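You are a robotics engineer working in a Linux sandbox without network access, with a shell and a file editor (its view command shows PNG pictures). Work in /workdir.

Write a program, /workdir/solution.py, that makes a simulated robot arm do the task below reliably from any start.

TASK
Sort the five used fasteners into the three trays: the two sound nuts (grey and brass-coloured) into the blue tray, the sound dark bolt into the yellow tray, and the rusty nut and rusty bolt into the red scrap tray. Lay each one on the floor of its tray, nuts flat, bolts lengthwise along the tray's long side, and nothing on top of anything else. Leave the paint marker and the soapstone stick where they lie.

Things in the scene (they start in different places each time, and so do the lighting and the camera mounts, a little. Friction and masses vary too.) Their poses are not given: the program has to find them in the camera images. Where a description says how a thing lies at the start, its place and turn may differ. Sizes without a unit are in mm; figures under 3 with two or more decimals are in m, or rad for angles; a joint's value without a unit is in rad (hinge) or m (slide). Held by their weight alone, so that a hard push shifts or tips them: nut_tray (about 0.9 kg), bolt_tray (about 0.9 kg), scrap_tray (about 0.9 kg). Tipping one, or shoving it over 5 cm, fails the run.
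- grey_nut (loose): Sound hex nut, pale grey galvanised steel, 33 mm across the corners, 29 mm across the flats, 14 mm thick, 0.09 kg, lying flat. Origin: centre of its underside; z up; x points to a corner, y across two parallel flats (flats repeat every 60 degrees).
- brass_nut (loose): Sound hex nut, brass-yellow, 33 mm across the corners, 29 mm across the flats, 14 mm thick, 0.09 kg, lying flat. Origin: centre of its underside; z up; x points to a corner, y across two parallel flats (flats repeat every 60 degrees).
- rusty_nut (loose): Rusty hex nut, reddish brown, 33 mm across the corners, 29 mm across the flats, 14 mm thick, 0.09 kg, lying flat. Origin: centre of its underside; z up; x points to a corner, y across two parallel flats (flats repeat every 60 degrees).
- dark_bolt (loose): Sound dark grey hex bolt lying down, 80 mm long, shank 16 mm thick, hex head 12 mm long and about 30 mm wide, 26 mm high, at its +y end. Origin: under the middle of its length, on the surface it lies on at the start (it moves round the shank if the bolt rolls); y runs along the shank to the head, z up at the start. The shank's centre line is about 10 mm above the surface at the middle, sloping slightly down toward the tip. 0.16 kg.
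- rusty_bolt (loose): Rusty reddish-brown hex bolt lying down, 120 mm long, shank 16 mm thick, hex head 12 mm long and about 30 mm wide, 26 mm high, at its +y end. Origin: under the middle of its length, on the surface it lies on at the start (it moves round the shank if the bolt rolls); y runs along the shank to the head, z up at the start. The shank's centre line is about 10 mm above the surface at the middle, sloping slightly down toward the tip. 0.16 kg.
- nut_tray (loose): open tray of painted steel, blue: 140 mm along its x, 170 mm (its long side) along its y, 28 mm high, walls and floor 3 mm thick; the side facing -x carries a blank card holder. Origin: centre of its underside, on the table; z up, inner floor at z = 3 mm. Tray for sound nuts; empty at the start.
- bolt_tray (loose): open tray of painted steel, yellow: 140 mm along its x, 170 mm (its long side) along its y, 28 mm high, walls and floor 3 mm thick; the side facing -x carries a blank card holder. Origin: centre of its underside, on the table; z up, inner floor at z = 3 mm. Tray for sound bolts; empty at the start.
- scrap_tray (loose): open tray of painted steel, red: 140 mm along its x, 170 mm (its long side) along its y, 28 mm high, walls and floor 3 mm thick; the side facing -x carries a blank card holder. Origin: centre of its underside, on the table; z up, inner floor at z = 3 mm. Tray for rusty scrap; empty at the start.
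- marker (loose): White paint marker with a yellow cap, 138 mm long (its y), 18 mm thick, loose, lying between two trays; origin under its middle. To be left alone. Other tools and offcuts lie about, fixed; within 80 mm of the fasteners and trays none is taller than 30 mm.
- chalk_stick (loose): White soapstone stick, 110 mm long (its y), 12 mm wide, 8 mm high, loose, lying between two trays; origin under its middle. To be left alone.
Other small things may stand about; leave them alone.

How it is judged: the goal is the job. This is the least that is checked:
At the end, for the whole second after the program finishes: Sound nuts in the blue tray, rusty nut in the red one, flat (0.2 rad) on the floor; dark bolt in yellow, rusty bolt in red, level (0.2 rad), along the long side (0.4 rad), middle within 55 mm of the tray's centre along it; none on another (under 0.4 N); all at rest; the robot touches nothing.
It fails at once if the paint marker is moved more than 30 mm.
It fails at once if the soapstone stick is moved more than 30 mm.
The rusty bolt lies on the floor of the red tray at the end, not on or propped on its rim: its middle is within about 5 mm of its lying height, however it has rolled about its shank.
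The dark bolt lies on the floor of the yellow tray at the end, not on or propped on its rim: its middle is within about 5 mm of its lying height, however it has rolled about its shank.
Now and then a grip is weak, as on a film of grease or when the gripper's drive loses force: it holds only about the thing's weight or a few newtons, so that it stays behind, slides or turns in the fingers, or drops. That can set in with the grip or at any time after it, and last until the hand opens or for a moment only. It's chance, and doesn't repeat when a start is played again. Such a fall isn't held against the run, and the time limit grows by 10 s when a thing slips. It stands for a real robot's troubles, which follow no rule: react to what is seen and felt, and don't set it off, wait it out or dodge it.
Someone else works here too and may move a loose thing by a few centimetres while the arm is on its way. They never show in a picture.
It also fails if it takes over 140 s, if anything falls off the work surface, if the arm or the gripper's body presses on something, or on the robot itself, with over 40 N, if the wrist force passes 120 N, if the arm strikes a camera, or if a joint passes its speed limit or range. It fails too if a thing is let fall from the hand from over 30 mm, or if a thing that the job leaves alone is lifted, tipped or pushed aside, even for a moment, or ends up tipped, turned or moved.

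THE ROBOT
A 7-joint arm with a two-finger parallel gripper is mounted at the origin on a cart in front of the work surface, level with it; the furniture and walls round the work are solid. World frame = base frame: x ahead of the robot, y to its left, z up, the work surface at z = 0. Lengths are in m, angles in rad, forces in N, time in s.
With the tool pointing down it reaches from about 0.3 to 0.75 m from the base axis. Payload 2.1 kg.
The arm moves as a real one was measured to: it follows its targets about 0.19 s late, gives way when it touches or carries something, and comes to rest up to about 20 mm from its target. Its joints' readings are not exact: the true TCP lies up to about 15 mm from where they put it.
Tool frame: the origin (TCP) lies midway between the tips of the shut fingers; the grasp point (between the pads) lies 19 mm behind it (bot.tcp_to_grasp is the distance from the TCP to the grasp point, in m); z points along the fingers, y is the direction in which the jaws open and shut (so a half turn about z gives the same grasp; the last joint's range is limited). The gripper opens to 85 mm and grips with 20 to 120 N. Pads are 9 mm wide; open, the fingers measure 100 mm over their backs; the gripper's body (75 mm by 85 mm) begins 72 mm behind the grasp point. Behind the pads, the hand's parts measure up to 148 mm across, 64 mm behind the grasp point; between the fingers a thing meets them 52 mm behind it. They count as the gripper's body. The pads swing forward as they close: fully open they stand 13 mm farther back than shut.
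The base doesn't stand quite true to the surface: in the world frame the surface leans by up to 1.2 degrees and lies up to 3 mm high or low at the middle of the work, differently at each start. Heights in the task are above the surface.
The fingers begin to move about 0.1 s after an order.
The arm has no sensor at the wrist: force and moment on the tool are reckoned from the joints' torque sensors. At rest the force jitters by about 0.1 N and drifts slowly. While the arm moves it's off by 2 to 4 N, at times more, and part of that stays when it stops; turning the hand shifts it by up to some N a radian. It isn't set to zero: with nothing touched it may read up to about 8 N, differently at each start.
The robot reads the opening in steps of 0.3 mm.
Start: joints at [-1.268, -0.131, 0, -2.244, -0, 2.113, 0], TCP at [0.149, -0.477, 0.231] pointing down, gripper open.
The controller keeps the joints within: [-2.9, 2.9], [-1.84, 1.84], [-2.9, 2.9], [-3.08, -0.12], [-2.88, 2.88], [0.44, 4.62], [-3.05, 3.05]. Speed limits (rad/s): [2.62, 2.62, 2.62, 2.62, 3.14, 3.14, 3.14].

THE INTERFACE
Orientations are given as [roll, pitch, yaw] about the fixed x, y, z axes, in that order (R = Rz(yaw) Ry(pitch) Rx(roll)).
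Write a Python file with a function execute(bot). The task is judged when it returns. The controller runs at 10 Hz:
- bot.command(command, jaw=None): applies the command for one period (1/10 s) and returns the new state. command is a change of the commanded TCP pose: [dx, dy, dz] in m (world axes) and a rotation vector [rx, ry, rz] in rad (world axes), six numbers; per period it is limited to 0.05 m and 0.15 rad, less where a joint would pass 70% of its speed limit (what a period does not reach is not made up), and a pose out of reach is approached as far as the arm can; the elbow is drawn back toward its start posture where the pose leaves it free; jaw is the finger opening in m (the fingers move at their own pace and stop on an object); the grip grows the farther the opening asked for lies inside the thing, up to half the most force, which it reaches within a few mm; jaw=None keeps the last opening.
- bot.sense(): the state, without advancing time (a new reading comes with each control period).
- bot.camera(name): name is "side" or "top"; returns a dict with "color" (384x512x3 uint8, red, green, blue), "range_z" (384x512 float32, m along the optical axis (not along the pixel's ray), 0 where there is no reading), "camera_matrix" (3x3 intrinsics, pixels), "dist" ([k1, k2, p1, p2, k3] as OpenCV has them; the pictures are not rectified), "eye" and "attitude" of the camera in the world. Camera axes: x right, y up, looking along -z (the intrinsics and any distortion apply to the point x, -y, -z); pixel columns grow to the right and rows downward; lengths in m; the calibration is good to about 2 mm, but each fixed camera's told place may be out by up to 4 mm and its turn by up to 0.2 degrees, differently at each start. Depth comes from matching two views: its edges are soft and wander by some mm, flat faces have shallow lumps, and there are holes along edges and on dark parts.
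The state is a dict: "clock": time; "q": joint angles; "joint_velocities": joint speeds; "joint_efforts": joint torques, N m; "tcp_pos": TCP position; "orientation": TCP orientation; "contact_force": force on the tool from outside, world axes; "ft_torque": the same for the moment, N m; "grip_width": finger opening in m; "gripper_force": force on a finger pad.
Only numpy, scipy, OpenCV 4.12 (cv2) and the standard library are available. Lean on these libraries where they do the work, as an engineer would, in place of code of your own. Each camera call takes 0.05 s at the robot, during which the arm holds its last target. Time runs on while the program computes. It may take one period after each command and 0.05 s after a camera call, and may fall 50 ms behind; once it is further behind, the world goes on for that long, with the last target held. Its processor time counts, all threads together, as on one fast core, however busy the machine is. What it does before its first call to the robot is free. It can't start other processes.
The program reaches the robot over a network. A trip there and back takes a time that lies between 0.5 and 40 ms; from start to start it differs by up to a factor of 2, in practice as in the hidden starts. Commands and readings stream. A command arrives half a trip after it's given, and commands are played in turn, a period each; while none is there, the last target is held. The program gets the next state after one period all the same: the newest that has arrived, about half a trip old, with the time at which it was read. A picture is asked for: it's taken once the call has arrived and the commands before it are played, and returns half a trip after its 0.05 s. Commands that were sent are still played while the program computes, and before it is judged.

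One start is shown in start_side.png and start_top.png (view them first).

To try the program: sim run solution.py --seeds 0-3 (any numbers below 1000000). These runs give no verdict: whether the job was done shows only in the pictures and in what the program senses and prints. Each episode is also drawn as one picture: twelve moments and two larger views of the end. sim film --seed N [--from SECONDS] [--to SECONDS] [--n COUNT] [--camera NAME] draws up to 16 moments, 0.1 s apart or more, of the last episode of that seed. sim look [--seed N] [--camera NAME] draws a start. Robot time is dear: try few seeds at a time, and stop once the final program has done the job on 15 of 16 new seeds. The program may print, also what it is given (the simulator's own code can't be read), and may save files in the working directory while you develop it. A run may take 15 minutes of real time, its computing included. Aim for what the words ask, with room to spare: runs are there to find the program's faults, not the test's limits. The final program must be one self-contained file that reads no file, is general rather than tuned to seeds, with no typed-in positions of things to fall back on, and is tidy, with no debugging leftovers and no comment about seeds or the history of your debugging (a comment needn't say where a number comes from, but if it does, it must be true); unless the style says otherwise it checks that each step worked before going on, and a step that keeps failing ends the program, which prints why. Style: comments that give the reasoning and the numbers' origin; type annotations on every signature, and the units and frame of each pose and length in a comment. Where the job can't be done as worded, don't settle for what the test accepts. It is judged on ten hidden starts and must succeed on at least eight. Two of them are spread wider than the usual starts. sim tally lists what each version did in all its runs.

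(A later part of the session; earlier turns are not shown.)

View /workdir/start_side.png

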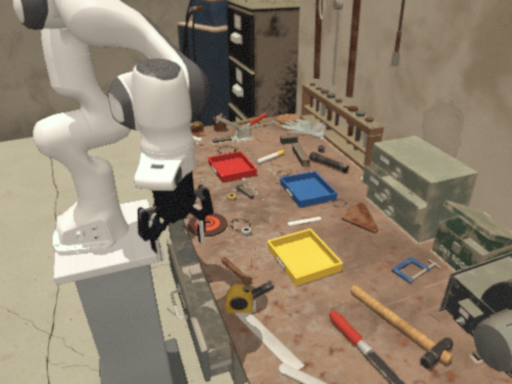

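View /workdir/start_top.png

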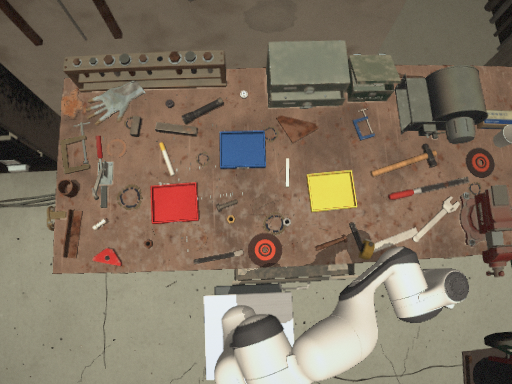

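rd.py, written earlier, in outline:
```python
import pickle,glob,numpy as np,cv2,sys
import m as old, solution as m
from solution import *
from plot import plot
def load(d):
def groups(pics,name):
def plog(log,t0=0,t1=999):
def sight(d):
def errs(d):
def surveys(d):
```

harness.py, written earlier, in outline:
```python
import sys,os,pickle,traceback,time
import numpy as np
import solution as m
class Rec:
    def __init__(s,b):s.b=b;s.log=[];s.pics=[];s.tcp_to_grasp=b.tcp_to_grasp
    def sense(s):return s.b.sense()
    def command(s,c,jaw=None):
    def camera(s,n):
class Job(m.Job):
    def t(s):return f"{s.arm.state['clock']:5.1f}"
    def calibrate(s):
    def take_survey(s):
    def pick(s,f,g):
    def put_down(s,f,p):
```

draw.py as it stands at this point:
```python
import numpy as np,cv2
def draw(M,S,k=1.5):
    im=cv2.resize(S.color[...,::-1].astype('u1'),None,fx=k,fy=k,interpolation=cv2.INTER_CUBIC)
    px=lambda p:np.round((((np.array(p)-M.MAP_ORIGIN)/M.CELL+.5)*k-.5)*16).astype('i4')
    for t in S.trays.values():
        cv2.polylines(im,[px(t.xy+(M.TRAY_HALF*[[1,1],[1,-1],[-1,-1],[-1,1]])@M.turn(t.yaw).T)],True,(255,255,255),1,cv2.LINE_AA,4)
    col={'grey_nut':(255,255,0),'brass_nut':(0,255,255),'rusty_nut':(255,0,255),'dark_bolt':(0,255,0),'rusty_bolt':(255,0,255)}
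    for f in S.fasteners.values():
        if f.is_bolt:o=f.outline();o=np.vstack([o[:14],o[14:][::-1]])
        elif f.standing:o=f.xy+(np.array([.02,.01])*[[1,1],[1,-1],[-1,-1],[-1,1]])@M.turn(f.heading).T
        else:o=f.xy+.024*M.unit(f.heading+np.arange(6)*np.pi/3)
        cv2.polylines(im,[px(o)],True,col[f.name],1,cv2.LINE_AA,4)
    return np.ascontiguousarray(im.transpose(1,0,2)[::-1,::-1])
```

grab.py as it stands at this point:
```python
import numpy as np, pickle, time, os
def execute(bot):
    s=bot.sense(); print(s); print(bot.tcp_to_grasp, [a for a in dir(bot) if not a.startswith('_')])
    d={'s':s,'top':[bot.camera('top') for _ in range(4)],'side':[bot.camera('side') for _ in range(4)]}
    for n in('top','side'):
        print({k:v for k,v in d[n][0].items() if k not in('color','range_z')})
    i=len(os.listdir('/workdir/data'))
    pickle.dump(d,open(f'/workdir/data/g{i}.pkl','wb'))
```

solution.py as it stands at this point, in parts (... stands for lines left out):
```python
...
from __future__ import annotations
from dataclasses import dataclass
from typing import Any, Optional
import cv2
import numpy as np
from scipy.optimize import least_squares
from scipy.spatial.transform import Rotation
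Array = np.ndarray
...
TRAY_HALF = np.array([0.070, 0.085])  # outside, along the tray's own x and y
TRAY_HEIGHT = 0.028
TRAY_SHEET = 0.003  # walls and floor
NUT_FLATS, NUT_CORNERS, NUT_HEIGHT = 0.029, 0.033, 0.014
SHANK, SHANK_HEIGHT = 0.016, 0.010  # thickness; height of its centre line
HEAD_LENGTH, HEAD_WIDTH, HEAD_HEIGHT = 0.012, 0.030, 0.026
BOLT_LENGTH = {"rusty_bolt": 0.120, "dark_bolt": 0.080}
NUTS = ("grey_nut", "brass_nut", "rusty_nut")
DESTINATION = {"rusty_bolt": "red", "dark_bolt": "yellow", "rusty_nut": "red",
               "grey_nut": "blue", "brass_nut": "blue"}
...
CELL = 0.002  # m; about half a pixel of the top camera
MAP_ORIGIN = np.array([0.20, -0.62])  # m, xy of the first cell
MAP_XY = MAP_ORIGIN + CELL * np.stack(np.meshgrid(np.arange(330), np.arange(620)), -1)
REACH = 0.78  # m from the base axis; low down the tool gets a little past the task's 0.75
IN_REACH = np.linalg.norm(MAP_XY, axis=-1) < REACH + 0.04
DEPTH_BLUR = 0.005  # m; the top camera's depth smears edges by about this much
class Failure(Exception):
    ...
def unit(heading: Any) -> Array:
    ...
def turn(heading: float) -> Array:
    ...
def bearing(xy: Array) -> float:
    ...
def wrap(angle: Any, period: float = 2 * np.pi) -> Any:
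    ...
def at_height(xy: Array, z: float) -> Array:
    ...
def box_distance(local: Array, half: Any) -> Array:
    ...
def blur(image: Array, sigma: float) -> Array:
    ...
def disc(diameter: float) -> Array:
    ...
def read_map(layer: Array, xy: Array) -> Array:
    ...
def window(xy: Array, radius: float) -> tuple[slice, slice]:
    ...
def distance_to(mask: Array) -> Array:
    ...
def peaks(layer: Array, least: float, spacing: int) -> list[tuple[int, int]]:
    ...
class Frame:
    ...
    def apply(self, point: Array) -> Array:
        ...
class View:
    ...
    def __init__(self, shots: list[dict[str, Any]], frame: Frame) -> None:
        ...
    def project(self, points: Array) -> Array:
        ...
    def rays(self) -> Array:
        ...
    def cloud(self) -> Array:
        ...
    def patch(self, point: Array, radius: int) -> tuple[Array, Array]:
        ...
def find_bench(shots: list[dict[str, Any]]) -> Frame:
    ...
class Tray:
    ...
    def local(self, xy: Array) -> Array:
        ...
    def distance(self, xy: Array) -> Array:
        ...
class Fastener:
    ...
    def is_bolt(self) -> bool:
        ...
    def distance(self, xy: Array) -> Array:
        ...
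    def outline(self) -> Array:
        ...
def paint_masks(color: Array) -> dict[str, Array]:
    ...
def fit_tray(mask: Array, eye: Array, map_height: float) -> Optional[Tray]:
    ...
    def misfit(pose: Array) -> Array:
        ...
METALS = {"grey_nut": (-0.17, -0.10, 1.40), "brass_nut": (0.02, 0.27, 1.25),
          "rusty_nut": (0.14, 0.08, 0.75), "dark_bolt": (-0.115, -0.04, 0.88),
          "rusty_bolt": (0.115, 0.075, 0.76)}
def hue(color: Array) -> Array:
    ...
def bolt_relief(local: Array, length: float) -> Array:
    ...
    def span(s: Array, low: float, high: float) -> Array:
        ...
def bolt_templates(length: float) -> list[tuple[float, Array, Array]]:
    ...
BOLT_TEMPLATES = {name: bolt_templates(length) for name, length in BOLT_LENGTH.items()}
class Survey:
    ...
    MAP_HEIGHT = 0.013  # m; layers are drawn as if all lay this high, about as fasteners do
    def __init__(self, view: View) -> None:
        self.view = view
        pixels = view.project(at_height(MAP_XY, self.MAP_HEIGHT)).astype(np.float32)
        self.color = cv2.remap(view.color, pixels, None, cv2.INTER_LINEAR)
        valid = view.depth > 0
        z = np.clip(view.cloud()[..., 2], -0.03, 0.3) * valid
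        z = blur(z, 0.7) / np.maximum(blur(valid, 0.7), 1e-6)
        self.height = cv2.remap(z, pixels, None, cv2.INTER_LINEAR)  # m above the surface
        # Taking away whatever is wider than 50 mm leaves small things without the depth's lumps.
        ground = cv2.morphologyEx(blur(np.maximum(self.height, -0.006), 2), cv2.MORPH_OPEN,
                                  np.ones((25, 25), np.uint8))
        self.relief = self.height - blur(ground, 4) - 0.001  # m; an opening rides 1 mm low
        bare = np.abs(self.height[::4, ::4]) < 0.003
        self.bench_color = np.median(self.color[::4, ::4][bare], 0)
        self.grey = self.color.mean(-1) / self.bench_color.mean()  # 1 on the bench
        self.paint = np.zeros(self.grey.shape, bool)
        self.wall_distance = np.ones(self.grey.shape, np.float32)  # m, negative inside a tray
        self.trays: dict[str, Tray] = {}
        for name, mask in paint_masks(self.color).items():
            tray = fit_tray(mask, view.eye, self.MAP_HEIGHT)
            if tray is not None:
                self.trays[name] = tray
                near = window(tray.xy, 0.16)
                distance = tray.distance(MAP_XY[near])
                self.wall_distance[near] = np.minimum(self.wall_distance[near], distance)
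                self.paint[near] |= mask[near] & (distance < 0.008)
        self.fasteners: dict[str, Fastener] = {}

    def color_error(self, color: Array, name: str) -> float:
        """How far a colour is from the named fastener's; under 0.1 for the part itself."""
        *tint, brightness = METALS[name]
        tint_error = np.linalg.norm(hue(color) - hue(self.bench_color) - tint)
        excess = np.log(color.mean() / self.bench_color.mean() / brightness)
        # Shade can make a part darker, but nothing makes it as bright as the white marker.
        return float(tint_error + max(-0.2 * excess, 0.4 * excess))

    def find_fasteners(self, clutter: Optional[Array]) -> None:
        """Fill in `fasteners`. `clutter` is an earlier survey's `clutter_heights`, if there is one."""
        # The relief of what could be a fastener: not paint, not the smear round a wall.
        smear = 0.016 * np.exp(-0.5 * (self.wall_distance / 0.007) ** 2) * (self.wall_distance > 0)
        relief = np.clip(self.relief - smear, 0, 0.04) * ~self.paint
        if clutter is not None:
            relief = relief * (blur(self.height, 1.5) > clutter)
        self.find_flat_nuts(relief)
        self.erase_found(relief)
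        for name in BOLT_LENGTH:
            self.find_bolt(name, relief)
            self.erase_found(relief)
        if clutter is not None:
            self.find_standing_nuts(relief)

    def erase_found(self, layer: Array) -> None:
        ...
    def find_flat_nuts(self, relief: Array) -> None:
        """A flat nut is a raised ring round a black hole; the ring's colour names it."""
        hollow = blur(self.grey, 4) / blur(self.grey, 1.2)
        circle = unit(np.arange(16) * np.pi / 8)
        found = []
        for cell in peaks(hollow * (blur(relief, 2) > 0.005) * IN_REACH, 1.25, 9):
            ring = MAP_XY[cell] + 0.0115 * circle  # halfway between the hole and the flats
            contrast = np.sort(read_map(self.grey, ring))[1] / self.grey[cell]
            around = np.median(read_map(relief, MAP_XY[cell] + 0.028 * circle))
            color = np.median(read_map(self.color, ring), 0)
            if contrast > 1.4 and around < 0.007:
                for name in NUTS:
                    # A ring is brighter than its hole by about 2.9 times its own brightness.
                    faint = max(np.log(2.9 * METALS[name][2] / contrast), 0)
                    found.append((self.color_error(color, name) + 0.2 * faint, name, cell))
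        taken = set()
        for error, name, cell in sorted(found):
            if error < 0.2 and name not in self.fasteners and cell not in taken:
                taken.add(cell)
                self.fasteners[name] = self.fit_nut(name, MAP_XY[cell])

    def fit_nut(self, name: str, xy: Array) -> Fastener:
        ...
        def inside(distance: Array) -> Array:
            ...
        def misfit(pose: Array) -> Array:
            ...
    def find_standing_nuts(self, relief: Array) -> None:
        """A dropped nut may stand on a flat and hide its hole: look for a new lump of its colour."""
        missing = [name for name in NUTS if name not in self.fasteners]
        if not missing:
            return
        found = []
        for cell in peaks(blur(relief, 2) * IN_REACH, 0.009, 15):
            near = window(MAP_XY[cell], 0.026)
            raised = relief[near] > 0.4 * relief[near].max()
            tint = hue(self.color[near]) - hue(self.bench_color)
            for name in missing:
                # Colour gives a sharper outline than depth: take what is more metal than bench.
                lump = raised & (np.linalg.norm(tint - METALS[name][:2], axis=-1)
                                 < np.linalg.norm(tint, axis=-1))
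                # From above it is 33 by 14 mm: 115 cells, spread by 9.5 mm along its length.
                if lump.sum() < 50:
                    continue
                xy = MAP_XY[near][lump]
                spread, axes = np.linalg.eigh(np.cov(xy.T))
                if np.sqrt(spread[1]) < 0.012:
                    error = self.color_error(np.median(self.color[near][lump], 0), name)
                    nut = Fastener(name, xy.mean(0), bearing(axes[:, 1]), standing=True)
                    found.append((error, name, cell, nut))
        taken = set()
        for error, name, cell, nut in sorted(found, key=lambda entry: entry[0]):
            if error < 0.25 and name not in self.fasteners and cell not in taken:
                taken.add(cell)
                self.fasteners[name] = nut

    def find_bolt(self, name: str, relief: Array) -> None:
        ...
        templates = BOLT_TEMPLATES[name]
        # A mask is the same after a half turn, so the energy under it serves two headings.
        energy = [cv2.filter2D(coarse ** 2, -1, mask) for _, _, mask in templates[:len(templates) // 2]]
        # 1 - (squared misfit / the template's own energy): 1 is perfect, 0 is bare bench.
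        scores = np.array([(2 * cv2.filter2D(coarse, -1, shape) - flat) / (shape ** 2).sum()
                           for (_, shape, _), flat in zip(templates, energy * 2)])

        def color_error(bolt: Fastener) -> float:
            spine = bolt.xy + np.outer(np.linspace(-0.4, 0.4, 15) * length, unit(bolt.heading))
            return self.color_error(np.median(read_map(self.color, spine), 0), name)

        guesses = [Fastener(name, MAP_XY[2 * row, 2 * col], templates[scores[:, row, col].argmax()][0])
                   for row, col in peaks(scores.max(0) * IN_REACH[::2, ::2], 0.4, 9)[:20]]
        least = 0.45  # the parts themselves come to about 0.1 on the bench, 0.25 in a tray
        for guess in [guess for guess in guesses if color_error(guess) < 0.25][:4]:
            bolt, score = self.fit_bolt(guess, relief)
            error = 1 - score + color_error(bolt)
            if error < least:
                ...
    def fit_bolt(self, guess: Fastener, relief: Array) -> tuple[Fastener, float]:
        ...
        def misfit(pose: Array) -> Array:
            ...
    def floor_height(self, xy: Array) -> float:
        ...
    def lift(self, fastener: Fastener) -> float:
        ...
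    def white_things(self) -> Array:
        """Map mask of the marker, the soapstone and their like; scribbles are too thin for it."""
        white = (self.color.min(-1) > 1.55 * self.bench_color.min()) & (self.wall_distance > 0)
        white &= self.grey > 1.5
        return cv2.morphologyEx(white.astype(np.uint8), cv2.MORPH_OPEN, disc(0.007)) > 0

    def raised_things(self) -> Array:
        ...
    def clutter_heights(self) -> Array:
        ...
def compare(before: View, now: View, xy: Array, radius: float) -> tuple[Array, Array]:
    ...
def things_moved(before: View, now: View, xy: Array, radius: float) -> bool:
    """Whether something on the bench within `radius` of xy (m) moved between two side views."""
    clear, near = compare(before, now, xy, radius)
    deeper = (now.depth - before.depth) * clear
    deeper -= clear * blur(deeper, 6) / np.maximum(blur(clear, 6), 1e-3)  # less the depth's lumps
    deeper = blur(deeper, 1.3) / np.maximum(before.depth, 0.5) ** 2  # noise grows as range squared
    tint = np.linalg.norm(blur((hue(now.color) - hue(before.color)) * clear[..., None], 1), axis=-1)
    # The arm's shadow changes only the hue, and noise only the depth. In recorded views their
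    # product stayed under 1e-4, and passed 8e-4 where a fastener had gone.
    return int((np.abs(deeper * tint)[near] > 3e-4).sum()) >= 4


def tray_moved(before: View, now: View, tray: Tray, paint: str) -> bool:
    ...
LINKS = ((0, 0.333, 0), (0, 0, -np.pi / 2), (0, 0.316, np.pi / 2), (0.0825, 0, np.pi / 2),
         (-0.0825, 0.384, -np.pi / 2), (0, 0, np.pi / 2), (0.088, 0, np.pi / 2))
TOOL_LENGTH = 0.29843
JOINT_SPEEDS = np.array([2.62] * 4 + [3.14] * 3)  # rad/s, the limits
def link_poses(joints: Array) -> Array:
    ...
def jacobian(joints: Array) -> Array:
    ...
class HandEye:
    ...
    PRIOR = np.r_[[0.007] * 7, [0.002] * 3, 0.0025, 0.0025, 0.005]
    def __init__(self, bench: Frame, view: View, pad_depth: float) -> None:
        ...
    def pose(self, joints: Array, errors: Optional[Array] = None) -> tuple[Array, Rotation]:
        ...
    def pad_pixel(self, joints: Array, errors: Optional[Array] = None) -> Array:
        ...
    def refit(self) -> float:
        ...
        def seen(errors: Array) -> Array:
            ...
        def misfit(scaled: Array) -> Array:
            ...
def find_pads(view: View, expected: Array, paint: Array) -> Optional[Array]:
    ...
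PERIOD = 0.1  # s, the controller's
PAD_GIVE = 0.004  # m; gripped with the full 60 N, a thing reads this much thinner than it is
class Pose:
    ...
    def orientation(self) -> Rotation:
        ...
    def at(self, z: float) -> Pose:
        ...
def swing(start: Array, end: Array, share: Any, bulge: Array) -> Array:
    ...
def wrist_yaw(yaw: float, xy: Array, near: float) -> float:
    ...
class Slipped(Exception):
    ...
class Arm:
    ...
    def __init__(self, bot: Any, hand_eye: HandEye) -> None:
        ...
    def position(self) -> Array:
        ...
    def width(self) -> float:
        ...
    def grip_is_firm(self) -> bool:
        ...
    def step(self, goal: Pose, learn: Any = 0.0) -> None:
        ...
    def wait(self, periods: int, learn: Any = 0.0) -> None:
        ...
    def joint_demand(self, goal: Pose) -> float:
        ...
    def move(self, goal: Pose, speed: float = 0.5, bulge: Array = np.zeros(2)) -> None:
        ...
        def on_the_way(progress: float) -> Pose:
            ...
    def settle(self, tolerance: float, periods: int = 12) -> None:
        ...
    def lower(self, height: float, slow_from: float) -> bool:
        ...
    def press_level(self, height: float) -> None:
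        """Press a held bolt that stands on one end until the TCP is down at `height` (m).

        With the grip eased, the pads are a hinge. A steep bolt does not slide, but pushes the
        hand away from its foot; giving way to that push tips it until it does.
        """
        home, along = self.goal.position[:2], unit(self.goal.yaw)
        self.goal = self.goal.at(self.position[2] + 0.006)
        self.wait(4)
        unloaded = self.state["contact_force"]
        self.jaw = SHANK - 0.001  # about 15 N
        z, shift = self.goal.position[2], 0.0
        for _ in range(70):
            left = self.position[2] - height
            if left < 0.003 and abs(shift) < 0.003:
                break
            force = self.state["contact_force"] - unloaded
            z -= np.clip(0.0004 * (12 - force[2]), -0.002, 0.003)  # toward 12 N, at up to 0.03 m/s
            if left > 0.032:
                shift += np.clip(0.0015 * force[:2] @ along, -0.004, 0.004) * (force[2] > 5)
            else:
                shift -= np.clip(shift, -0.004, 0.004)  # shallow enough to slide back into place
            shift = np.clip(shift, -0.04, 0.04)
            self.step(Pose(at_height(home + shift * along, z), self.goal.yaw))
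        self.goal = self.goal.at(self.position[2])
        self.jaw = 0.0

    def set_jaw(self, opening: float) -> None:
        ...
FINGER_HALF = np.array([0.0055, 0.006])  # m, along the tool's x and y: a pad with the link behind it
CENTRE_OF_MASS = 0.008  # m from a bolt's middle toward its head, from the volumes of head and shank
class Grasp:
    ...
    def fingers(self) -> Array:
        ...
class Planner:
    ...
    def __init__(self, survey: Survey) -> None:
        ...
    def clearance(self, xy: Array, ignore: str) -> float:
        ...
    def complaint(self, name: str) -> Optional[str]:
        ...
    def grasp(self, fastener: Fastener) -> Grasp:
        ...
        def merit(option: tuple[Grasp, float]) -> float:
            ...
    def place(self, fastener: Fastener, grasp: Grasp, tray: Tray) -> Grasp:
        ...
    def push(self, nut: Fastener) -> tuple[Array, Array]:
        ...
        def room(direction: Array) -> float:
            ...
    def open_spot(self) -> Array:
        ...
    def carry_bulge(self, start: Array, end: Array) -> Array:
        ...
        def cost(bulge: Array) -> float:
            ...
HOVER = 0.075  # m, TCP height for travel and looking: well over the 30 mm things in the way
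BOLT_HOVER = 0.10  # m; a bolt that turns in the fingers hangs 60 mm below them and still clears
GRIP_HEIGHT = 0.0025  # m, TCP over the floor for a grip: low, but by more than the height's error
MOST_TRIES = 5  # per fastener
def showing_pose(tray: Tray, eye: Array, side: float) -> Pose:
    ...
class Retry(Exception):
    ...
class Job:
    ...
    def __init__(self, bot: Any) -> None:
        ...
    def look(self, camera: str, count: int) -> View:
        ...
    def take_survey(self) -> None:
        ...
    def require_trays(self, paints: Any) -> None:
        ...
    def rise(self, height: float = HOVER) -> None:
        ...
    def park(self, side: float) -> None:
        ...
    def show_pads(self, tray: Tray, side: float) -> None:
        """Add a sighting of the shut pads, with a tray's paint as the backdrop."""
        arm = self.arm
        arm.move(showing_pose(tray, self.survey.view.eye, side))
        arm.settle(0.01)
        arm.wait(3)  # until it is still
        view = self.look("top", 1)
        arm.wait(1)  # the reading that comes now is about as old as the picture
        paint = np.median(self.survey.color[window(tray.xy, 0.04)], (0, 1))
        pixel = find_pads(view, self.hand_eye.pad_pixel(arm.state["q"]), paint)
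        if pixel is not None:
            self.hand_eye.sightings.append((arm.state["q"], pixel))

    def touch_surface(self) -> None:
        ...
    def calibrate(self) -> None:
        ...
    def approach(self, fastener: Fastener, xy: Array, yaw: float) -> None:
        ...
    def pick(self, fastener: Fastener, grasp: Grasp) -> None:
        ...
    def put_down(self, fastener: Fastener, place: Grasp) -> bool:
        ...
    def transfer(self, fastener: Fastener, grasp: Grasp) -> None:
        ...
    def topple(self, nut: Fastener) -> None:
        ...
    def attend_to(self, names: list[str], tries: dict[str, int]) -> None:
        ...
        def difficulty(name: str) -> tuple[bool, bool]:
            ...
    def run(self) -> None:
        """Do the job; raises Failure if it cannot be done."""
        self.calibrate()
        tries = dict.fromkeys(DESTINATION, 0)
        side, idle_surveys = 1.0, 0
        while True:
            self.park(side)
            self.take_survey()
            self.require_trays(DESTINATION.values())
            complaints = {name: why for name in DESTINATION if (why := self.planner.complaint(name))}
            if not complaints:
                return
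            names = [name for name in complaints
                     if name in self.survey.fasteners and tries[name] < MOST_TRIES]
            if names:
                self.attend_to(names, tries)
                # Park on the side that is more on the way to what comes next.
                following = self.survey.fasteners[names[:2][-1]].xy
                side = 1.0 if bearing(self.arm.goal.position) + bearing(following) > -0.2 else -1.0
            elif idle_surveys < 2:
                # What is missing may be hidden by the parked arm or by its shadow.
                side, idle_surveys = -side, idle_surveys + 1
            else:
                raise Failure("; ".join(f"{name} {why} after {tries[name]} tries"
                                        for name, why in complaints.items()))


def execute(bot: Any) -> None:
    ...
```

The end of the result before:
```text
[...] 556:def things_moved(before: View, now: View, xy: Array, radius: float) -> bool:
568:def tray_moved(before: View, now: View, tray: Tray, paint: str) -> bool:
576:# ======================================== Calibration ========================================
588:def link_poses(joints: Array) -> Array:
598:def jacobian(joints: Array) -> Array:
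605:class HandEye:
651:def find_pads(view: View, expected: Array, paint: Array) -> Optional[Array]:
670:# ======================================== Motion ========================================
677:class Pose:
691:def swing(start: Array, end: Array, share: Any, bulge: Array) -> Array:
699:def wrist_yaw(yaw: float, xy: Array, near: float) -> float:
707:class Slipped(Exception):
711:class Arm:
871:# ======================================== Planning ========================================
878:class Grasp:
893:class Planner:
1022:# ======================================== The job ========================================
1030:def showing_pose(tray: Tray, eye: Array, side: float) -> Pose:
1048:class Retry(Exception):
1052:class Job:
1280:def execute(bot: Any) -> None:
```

```bash
cd /workdir; python3 - <<'E'
s=open('solution.py').read()
def rep(a,b):
    global s
    assert s.count(a)==1,(s.count(a),a);s=s.replace(a,b)
def between(a,b,new):
    global s
    i=s.index(a);j=s.index(b,i);s=s[:i]+new+s[j:]
between("    def color_error(","    def find_fasteners(",'''    def paint_color(self, tray: Tray) -> Array:
        """The colour of a tray's floor."""
        return np.median(self.color[window(tray.xy, 0.05)][::3, ::3], (0, 1))

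    def color_error(self, color: Array, name: str, xy: Array) -> float:
        """How far a colour seen at xy (m) is from the named fastener's; under 0.1 for the part itself."""
        colors = color[None]
        for tray in self.trays.values():
            if tray.distance(xy) < 0:  # so small a part has up to a fifth of the paint blurred into it
                shares = np.linspace(0, 0.2, 5)[:, None]
                colors = np.maximum(color - shares * self.paint_color(tray), 1) / (1 - shares)
        *tint, brightness = METALS[name]
        tint_error = np.linalg.norm(hue(colors) - hue(self.bench_color) - tint, axis=1)
        excess = np.log(colors.mean(1) / self.bench_color.mean() / brightness)
        # Shade can make a part darker, but nothing makes it as bright as the white marker.
        return float(np.min(tint_error + np.maximum(-0.2 * excess, 0.4 * excess)))

''')
rep('''        self.find_flat_nuts(relief)
        self.erase_found(relief)
        for name in BOLT_LENGTH:
            self.find_bolt(name, relief)
            self.erase_found(relief)
        if clutter is not None:
''','''        for name in BOLT_LENGTH:
            self.find_bolt(name, relief)
            self.erase_found(relief)
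        self.find_flat_nuts(relief)
        if clutter is not None:
            self.erase_found(relief)
''')
between("        hollow = blur(self.grey, 4)","        taken = set()",'''        # Rust differs most from the hole in its strongest channel. The darkest things in a clear
        # picture have a quarter of the bench's brightness; what they have beyond that is glare.
        bright = self.color.max(-1) / self.bench_color.max()
        bright = np.maximum(bright - max(np.percentile(bright[IN_REACH], 0.02) - 0.25, 0), 0.1)
        hollow = blur(bright, 4) / blur(bright, 1.2)
        circle = unit(np.arange(16) * np.pi / 8)
        found = []
        for cell in peaks(hollow * (blur(relief, 2) > 0.005) * IN_REACH, 1.4, 9):
            xy = MAP_XY[cell]
            ring = xy + 0.011 * circle  # halfway between the hole and the flats
            contrast = np.sort(read_map(bright, ring))[2] / bright[cell]  # of its dimmer side
            if contrast > 1.6 and np.median(read_map(relief, xy + 0.028 * circle)) < 0.007:
                color = np.median(read_map(self.color, ring), 0)
                faint = max(np.log(2.8 / contrast), 0)  # even the rusty nut usually reaches 2.8
                found += [(self.color_error(color, name, xy) + 0.3 * faint, name, cell) for name in NUTS]
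        self.dbg=[(e,n,MAP_XY[c]) for e,n,c in found]
''')
rep("            if error < 0.2 and name not in","            if error < 0.23 and name not in")
rep("self.color_error(np.median(self.color[near][lump], 0), name)","self.color_error(np.median(self.color[near][lump], 0), name, MAP_XY[cell])")
rep("                if np.sqrt(spread[1]) < 0.012:","                if 1.25 * np.sqrt(spread[0]) < np.sqrt(spread[1]) < 0.012:")
rep("self.color_error(np.median(read_map(self.color, spine), 0), name)","self.color_error(np.median(read_map(self.color, spine), 0), name, bolt.xy)")
rep("            if error < least:","            self.dbb=getattr(self,'dbb',[])+[(error,name,bolt.xy)]\n            if error < least:")
rep("        self.grey = self.color.mean(-1) / self.bench_color.mean()  # 1 on the bench\n","")
s=s.replace("self.grey.shape","self.height.shape")
rep("        white &= self.grey > 1.5\n","        white &= self.color.mean(-1) > 1.5 * self.bench_color.mean()\n")
rep('''        paint = np.median(self.survey.color[window(tray.xy, 0.04)], (0, 1))
        pixel = find_pads(view, self.hand_eye.pad_pixel(arm.state["q"]), paint)''','''        pixel = find_pads(view, self.hand_eye.pad_pixel(arm.state["q"]), self.survey.paint_color(tray))''')
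rep('''    tint = np.linalg.norm(blur((hue(now.color) - hue(before.color)) * clear[..., None], 1), axis=-1)
''','''    # Shade shifts the hue of the trays' paint a lot, so what is painted in both views is left out.
    old_paint, new_paint = (np.any(list(paint_masks(view.color).values()), 0) for view in (before, now))
    plain = clear & ~(old_paint & new_paint)
    tint = np.linalg.norm(blur((hue(now.color) - hue(before.color)) * plain[..., None], 1), axis=-1)
''')
rep('''        for _ in range(70):
            left = self.position[2] - height
            if left < 0.003 and abs(shift) < 0.003:
                break
''','''        heights = [np.inf] * 15
        for _ in range(60):
            left = self.position[2] - height
            heights.append(left)
            stalled = heights[-15] - left < 0.001 and left < 0.032
            if (left < 0.003 or stalled) and abs(shift) < 0.003:
                break
''')
rep('''                self.attend_to(names, tries)
                # Park on the side that is more on the way to what comes next.
                following = self.survey.fasteners[names[:2][-1]].xy
''','''                following = self.survey.fasteners[names[:2][-1]].xy
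                self.attend_to(names, tries)
                # Park on the side that is more on the way to what probably comes next.
''')
open('solution.py','w').write(s)
E
cat > mg.py <<'E'
from rd import *
rows={}
def add(S,tag):
    if len(S.fasteners)<5:print('missing',tag,set(DESTINATION)-set(S.fasteners))
    for n,f in S.fasteners.items():
        if f.standing:print('standing',tag,f);continue
        c=[(e,xy) for e,nm,xy in S.dbg+S.dbb if nm==n];near=lambda xy:np.linalg.norm(xy-f.xy)<(.04 if f.is_bolt else .008)
        t=min(e for e,xy in c if near(xy));o=min([e for e,xy in c if not near(xy)]+[1])
        rows.setdefault((n,'tray' if S.floor_height(f.xy) else 'bench'),[]).append((t,o,o-t,S.lift(f)*1e3))
        if o-t<.1:print('close',tag,n,round(t,2),round(o,2),f.xy,[xy for e,xy in c if e==o])
for i in range(12):
    d=pickle.load(open(f'data/g{i}.pkl','rb'));S=Survey(View(d['top'],find_bench(d['top'])));S.find_fasteners(None);add(S,i)
for d in sorted(glob.glob('data/r*')):
    for t,S in surveys(d):add(S,(d,t))
for k,v in sorted(rows.items()):v=np.array(v);print(k,len(v),'true max',v[:,0].max().round(2),'false min',v[:,1].min().round(2),'margin',v[:,2].min().round(2),'lift',v[:,3].min().round(),v[:,3].max().round())
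E
OMP_NUM_THREADS=1 python3 mg.py
```

```text
missing ('data/r2644840', 105.3417) {'brass_nut'}
('brass_nut', 'bench') 66 true max 0.04 false min 0.26 margin 0.22 lift -3.0 4.0
('brass_nut', 'tray') 7 true max 0.05 false min 0.25 margin 0.21 lift -2.0 1.0
('dark_bolt', 'bench') 38 true max 0.11 false min 0.26 margin 0.21 lift -2.0 5.0
('dark_bolt', 'tray') 36 true max 0.36 false min 0.45 margin 0.16 lift -3.0 3.0
('grey_nut', 'bench') 57 true max 0.04 false min 0.26 margin 0.24 lift -6.0 3.0
('grey_nut', 'tray') 17 true max 0.03 false min 0.34 margin 0.33 lift -6.0 -1.0
('rusty_bolt', 'bench') 30 true max 0.12 false min 0.46 margin 0.37 lift -1.0 5.0
('rusty_bolt', 'tray') 44 true max 0.27 false min 0.53 margin 0.29 lift -2.0 6.0
('rusty_nut', 'bench') 47 true max 0.07 false min 0.27 margin 0.2 lift -4.0 3.0
('rusty_nut', 'tray') 27 true max 0.1 false min 0.35 margin 0.28 lift -5.0 3.0
```

```bash
cd /workdir; python3 - <<'E'
s=open('solution.py').read()
def rep(a,b):
    global s
    assert s.count(a)==1,(s.count(a),a);s=s.replace(a,b)
rep("        # The relief of what could be a fastener: not paint, not the smear round a wall.\n","        # The relief of what could be a fastener: less the walls, and the smear on both their sides.\n")
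rep("0, 0.04) * ~self.paint\n","0, 0.04) * ~(self.paint & (self.wall_distance > -0.015))\n")
rep("raised = relief[near] > 0.4 * relief[near].max()","raised = (relief[near] > 0.4 * relief[near].max()) & ~self.paint[near]")
open('solution.py','w').write(s)
E
OMP_NUM_THREADS=1 python3 mg.py
cat > inj2.py <<'E'
import sys;sys.path.insert(0,'/workdir');sys.dont_write_bytecode=True
import harness,inject,numpy as np,solution as m
J0=inject.make({'rusty_bolt':[dict(at=25,dur=3,jaw=.022)]})
class J(J0):
    def stand(s,name,into):
        a=s.arm;f=s.survey.fasteners[name];g=s.planner.grasp(f)
        az=m.bearing(f.xy);yaw=min((f.heading+k*np.pi/3 for k in range(-7,8)),key=lambda y:abs(y-(az-np.pi/2)))
        L=lambda y,t:tuple(t*m.unit(y+np.pi/2))
        a.jaw=.05;a.move(m.Pose(np.r_[f.xy+.005*m.unit(yaw)*-1*-1*0,.08],yaw,L(yaw,.7)));a.settle(.003)
        a.goal=m.Pose(np.r_[f.xy-.003*m.unit(yaw),.08],yaw,L(yaw,.7));a.lower(.005,.01);a.set_jaw(0.);print('w',a.width);s.rise(.09)
        xy=f.xy if into is None else s.survey.trays[into].xy;y2=m.bearing(xy)-np.pi/2
        a.move(m.Pose(np.r_[xy,.09],y2,L(y2,0)));a.move(m.Pose(np.r_[xy,.09],y2,L(y2,-.8)));a.settle(.004);a.lower(-.01,.03);a.set_jaw(.05);s.rise(.1)
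        a.move(m.Pose(a.goal.position,y2))
    def calibrate(s):
        super().calibrate();s.park(1);s.take_survey();s.stand('rusty_nut',None);s.stand('grey_nut','blue')
def execute(bot):harness.run(bot,J)
E
sim run inj2.py --seeds 5
```

```text
missing ('data/r2644840', 105.3417) {'brass_nut'}
('brass_nut', 'bench') 66 true max 0.04 false min 0.26 margin 0.22 lift -3.0 4.0
('brass_nut', 'tray') 7 true max 0.05 false min 0.25 margin 0.21 lift -2.0 1.0
('dark_bolt', 'bench') 38 true max 0.11 false min 0.26 margin 0.21 lift -2.0 5.0
('dark_bolt', 'tray') 36 true max 0.17 false min 0.45 margin 0.37 lift -3.0 4.0
('grey_nut', 'bench') 57 true max 0.04 false min 0.26 margin 0.24 lift -6.0 3.0
('grey_nut', 'tray') 17 true max 0.03 false min 0.34 margin 0.33 lift -6.0 -1.0
('rusty_bolt', 'bench') 30 true max 0.12 false min 0.46 margin 0.37 lift -1.0 5.0
('rusty_bolt', 'tray') 44 true max 0.16 false min 0.53 margin 0.44 lift -2.0 6.0
('rusty_nut', 'bench') 47 true max 0.07 false min 0.27 margin 0.2 lift -4.0 3.0
('rusty_nut', 'tray') 27 true max 0.1 false min 0.35 margin 0.28 lift -5.0 3.0
seed 5: ran (135.52 s, 3.01 s of it while the program computed)
  peaks (forces smoothed over 0.04 s; joint_speed as a share of its limit): {'wrist_N': 15.93, 'joint_speed': 0.59}
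  printed:
     10.8 cal 3 0.43 [ 2.   1.4 10.2 -0.1 10.5  8.8  0.  -1.2  1.2  0.3 -1.4 -1.1 -4.1]
    w 0.025026
    w 0.025026
     37.3 {'grey_nut': 'stands on edge'}
    INJECT {'at': 25, 'dur': 3, 'jaw': 0.022}
     37.3 rusty_bolt [0.398 0.192] open 44 clear 42 | w 11.9 err [0.8 0.7 3.3] rusty_bolt: it slipped from the fingers
     47.3 {'rusty_bolt': 'is propped up', 'grey_nut': 'stands on edge'}
     47.3 rusty_bolt [ 0.472 -0.209] open 44 clear 11 | w 12.9 err [ 0.8 -1.2  6.5]  56.6 {'rusty_bolt': 'is not to be seen', 'dark_bolt': 'is not to be seen'}
    | laid True clear 22 [0.8 0.3 1.5]
     64.7 {'grey_nut': 'stands on edge'}
     64.7 dark_bolt [0.537 0.113] open 44 clear 58 | w 11.9 err [ 2.4 -1.7  3.1] | laid True clear 40 [0.6 1.5 3.2]
     79.5 {'grey_nut': 'stands on edge'}
     79.5 rusty_nut [0.524 0.003] open 53 clear 94 | w 25.3 err [2.4 1.7 3.6] | laid True clear 17 [2.7 0.7 3.9]
     93.2 {'grey_nut': 'stands on edge'}
     93.2 topple Fastener(name='grey_nut', xy=array([0.523, 0.296]), heading=-2.812534169608508, standing=True)
    105.1 {'grey_nut': 'stands on edge'}
    105.1 topple Fastener(name='grey_nut', xy=array([0.527, 0.285]), heading=-2.8431360753538124, standing=True)
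    117.7 brass_nut [ 0.447 -0.399] open 53 clear 34 | w 25.3 err [ 1.  -1.2  3.5] | laid True clear 32 [1.4 1.  1.3]
    DONE
    /workdir/data/r2686954
seed 5 drawn, picture: /workdir/pics/film_28_5.png
1 run
```

```bash
cd /workdir; python3 - <<'E'
from rd import *
from draw import draw
d='data/r2686954';o=[];SS=list(surveys(d))
for t,S in SS:print(round(t,1),{n:(f.xy.round(3).tolist(),round(f.heading,2)) for n,f in S.fasteners.items() if n in('rusty_bolt','rusty_nut','grey_nut')},S.trays['red'])
for i,p in((1,'blue'),(2,'red'),(3,'red'),(7,'blue'),(8,'blue')):S=SS[i][1];o.append(zoom(S,S.trays[p].xy,.12,3))
cv2.imwrite('pics/t.png',np.hstack(o));plog(load(d)[0],94,116)
E
sim film --seed 5 --from 49 --to 58 --n 8
```

View /workdir/pics/t.png

View /workdir/pics/p.png

View /workdir/pics/part_1_5.png

```text
12.9 {'rusty_bolt': ([0.396, 0.192], np.float64(2.54)), 'grey_nut': ([0.432, 0.075], np.float64(0.78)), 'rusty_nut': ([0.539, -0.03], np.float64(0.09))} Tray(xy=array([ 0.487, -0.249]), yaw=np.float64(-0.15152832389831866))
37.3 {'rusty_bolt': ([0.398, 0.192], np.float64(2.55)), 'rusty_nut': ([0.524, 0.003], np.float64(0.1)), 'grey_nut': ([0.523, 0.296], -2.81)} Tray(xy=array([ 0.487, -0.249]), yaw=np.float64(-0.1521281939063938))
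47.3 {'rusty_bolt': ([0.472, -0.209], np.float64(1.57)), 'rusty_nut': ([0.524, 0.003], np.float64(0.1)), 'grey_nut': ([0.523, 0.296], -2.81)} Tray(xy=array([ 0.487, -0.249]), yaw=np.float64(-0.14999184498216403))
56.6 {'rusty_nut': ([0.524, 0.003], np.float64(0.1)), 'grey_nut': ([0.213, -0.007], -3.06)} Tray(xy=array([ 0.487, -0.249]), yaw=np.float64(-0.15168782934809666))
64.7 {'rusty_bolt': ([0.473, -0.245], np.float64(1.47)), 'rusty_nut': ([0.524, 0.003], np.float64(0.1)), 'grey_nut': ([0.523, 0.296], -2.84)} Tray(xy=array([ 0.487, -0.249]), yaw=np.float64(-0.15152806128831434))
79.5 {'rusty_bolt': ([0.474, -0.244], np.float64(1.47)), 'rusty_nut': ([0.524, 0.003], np.float64(0.09)), 'grey_nut': ([0.524, 0.296], -2.83)} Tray(xy=array([ 0.487, -0.249]), yaw=np.float64(-0.1521595648086345))
93.2 {'rusty_bolt': ([0.473, -0.245], np.float64(1.49)), 'rusty_nut': ([0.512, -0.25], np.float64(0.91)), 'grey_nut': ([0.523, 0.296], -2.81)} Tray(xy=array([ 0.487, -0.249]), yaw=np.float64(-0.15112634132001365))
105.1 {'rusty_bolt': ([0.474, -0.245], np.float64(1.5)), 'rusty_nut': ([0.513, -0.25], np.float64(0.82)), 'grey_nut': ([0.527, 0.285], -2.84)} Tray(xy=array([ 0.487, -0.249]), yaw=np.float64(-0.1516451948298934))
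117.7 {'rusty_bolt': ([0.473, -0.246], np.float64(1.47)), 'rusty_nut': ([0.513, -0.25], np.float64(0.84)), 'grey_nut': ([0.531, 0.256], np.float64(0.11))} Tray(xy=array([ 0.487, -0.249]), yaw=np.float64(-0.1518248229519114))
133.4 {'rusty_bolt': ([0.474, -0.245], np.float64(1.47)), 'grey_nut': ([0.531, 0.256], np.float64(0.12)), 'rusty_nut': ([0.513, -0.25], np.float64(0.84))} Tray(xy=array([ 0.487, -0.249]), yaw=np.float64(-0.1521282848491697))
picture: /workdir/pics/part_1_5.png
```

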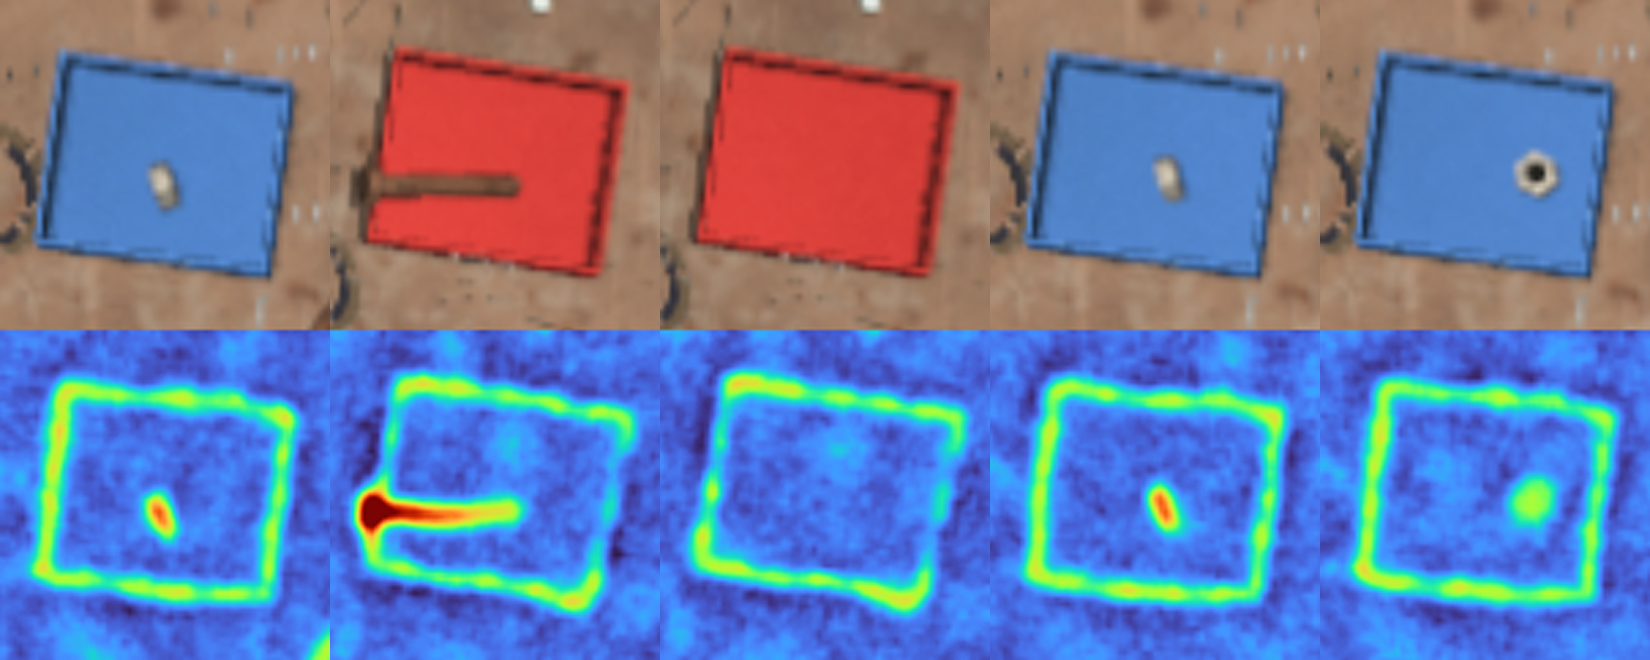

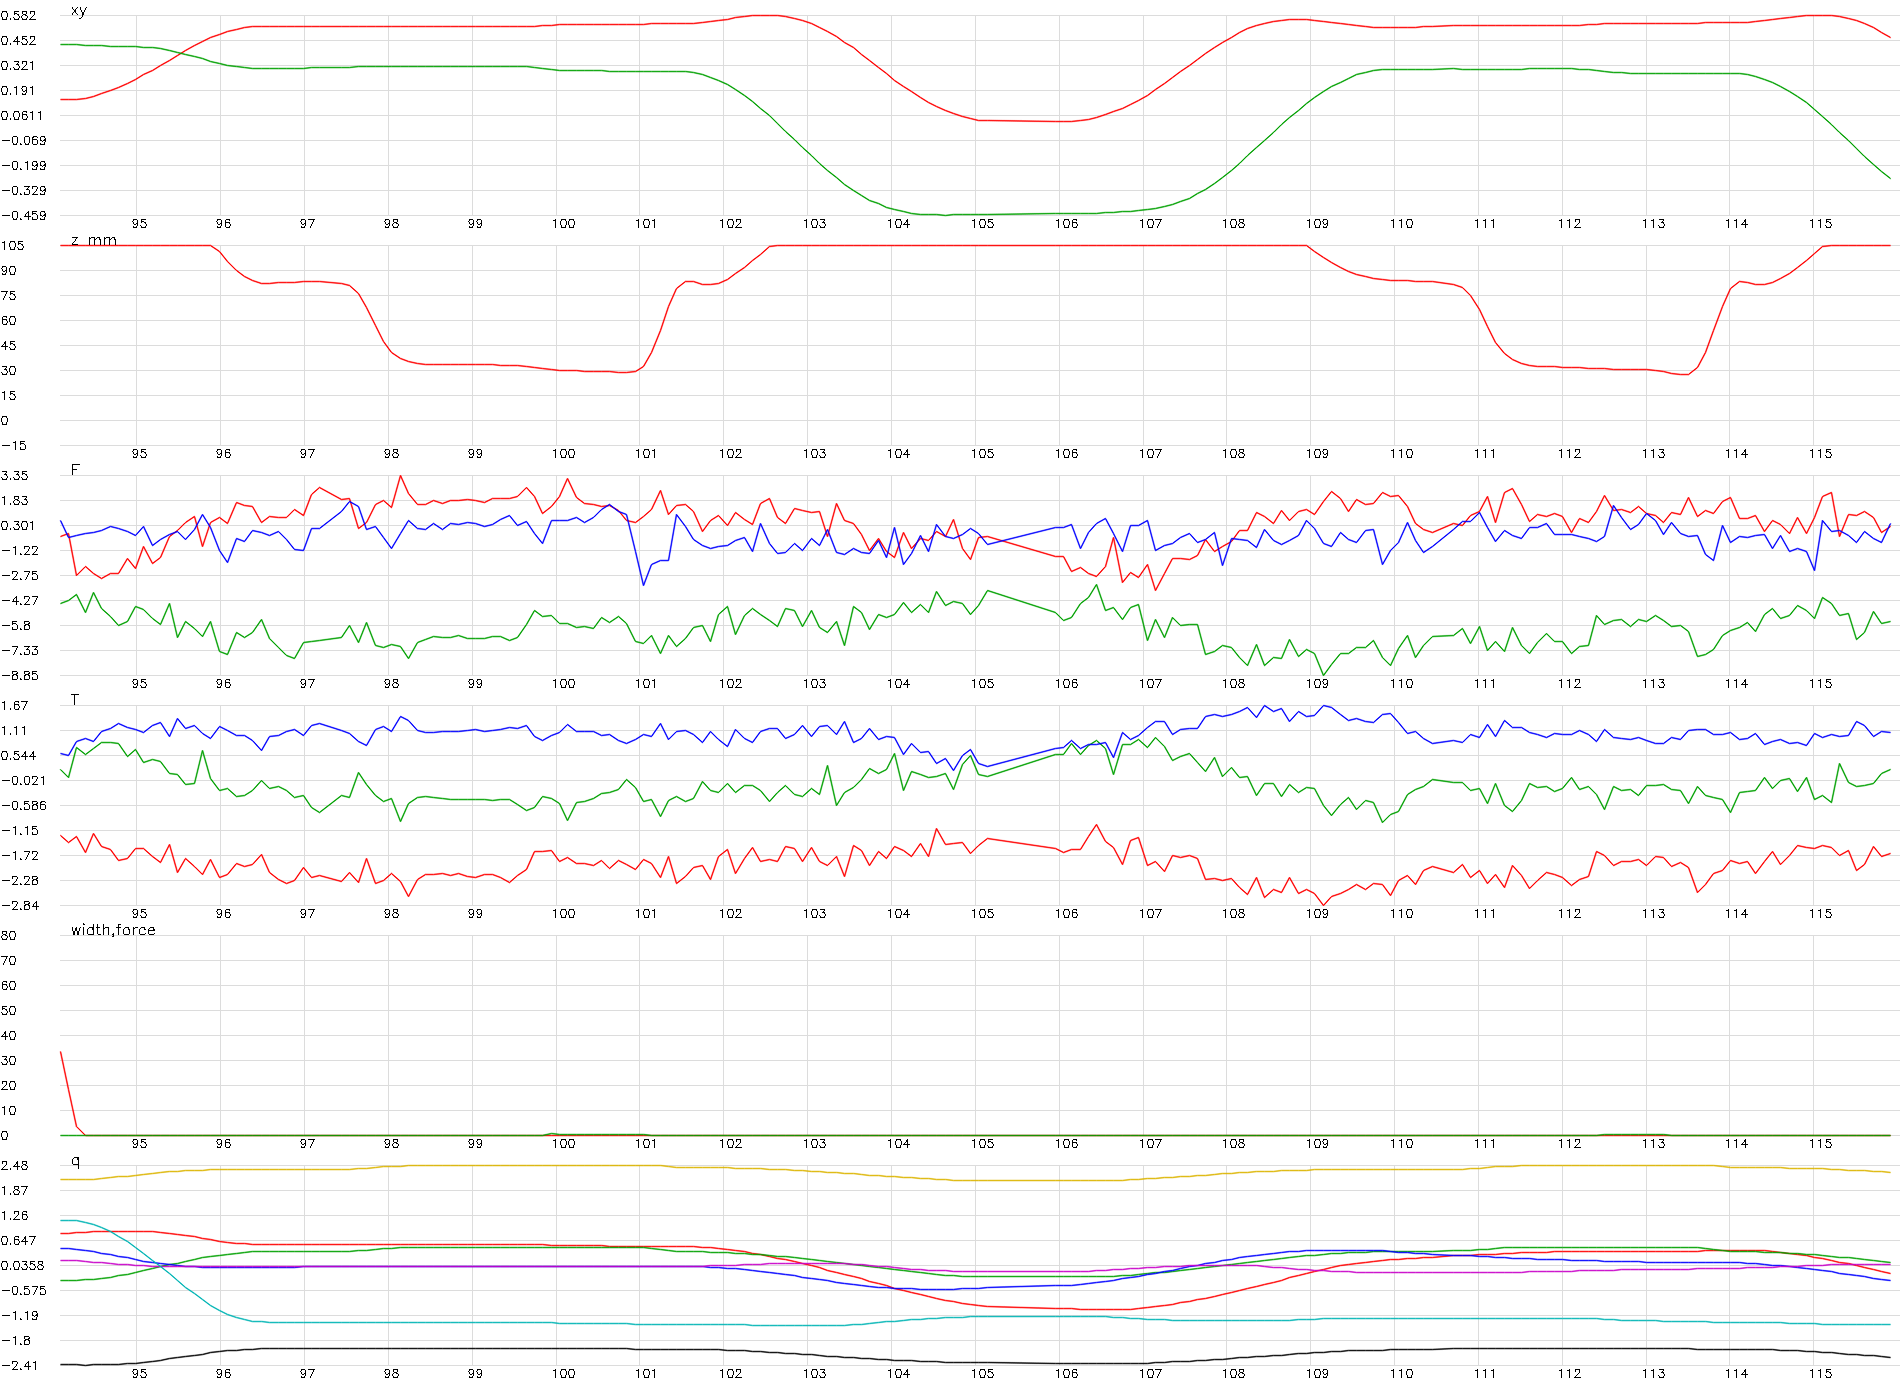

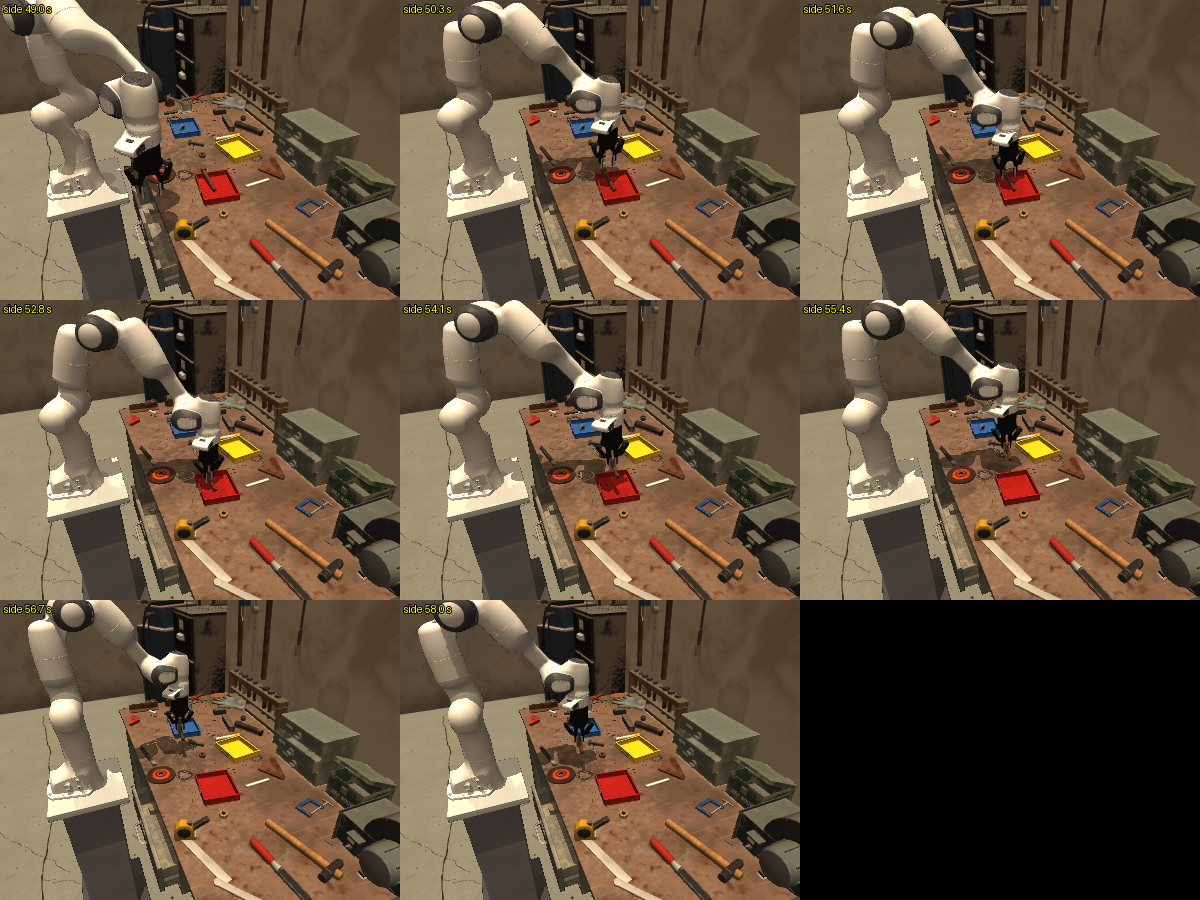

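```bash
cd /workdir; python3 - <<'E'
from rd import *
mx=[]
for d in sorted(glob.glob('data/r26*')):
    log=load(d)[0];z=np.array([l[2]['tcp_pos'][2] for l in log]);f=np.array([l[2]['contact_force'][2] for l in log]);c=np.array([l[0] for l in log]);g=np.array([l[2]['gripper_force'] for l in log])
    v=[f[i]-np.median(f[max(i-11,0):i-1]) for i in range(12,len(log)-3) if c[i,2]<-.002 and abs(c[i,:2]).max()<.003 and z[i+1]<z[i]-.002 and z[i+2]<z[i+1]-.002]
    i=np.argmin(z[:110]);print(d,len(v),np.sort(v)[-4:].round(1),'touch F',(f[i-3:i+3]-f[i-6]).round(1),'pad',g[i-3:i+3].round(1))
t,S=next(surveys('data/r2618177'))
for p in((.29,-.44),(.56,.55),(.76,.41),(.77,.25),(.5,-.58)):print(p,S.height[window(np.array(p),.06)].max())
E
```

```text
data/r2617218 96 [2.2 2.3 2.5 2.9] touch F [ 0.1  0.3 13.8 15.9  6.5 -1.7] pad [0.  0.  6.6 7.5 3.1 0. ]
data/r2617659 97 [2.4 2.6 2.6 3.2] touch F [-1.5 -0.5 10.8 15.2  7.8 -2.1] pad [0.  0.  5.7 7.7 4.1 0. ]
data/r2618177 97 [2.1 2.1 2.3 2.7] touch F [ 1.   0.4 10.4 13.2  7.8  0.3] pad [0.  0.  4.3 6.3 3.6 0. ]
data/r2644840 117 [2.4 2.7 3.4 4.3] touch F [-1.   0.1 12.8 14.8  5.9 -0.8] pad [0.  0.  6.6 7.5 3.1 0. ]
data/r2686954 120 [2.  2.4 2.6 2.9] touch F [ 0.7  0.3 13.8 15.9  6.7 -1.3] pad [0.  0.  6.6 7.5 3.1 0. ]
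(0.29, -0.44) 0.0684239
(0.56, 0.55) 0.11364067
(0.76, 0.41) 0.02944816
(0.77, 0.25) 0.035044536
(0.5, -0.58) 0.029013006
```

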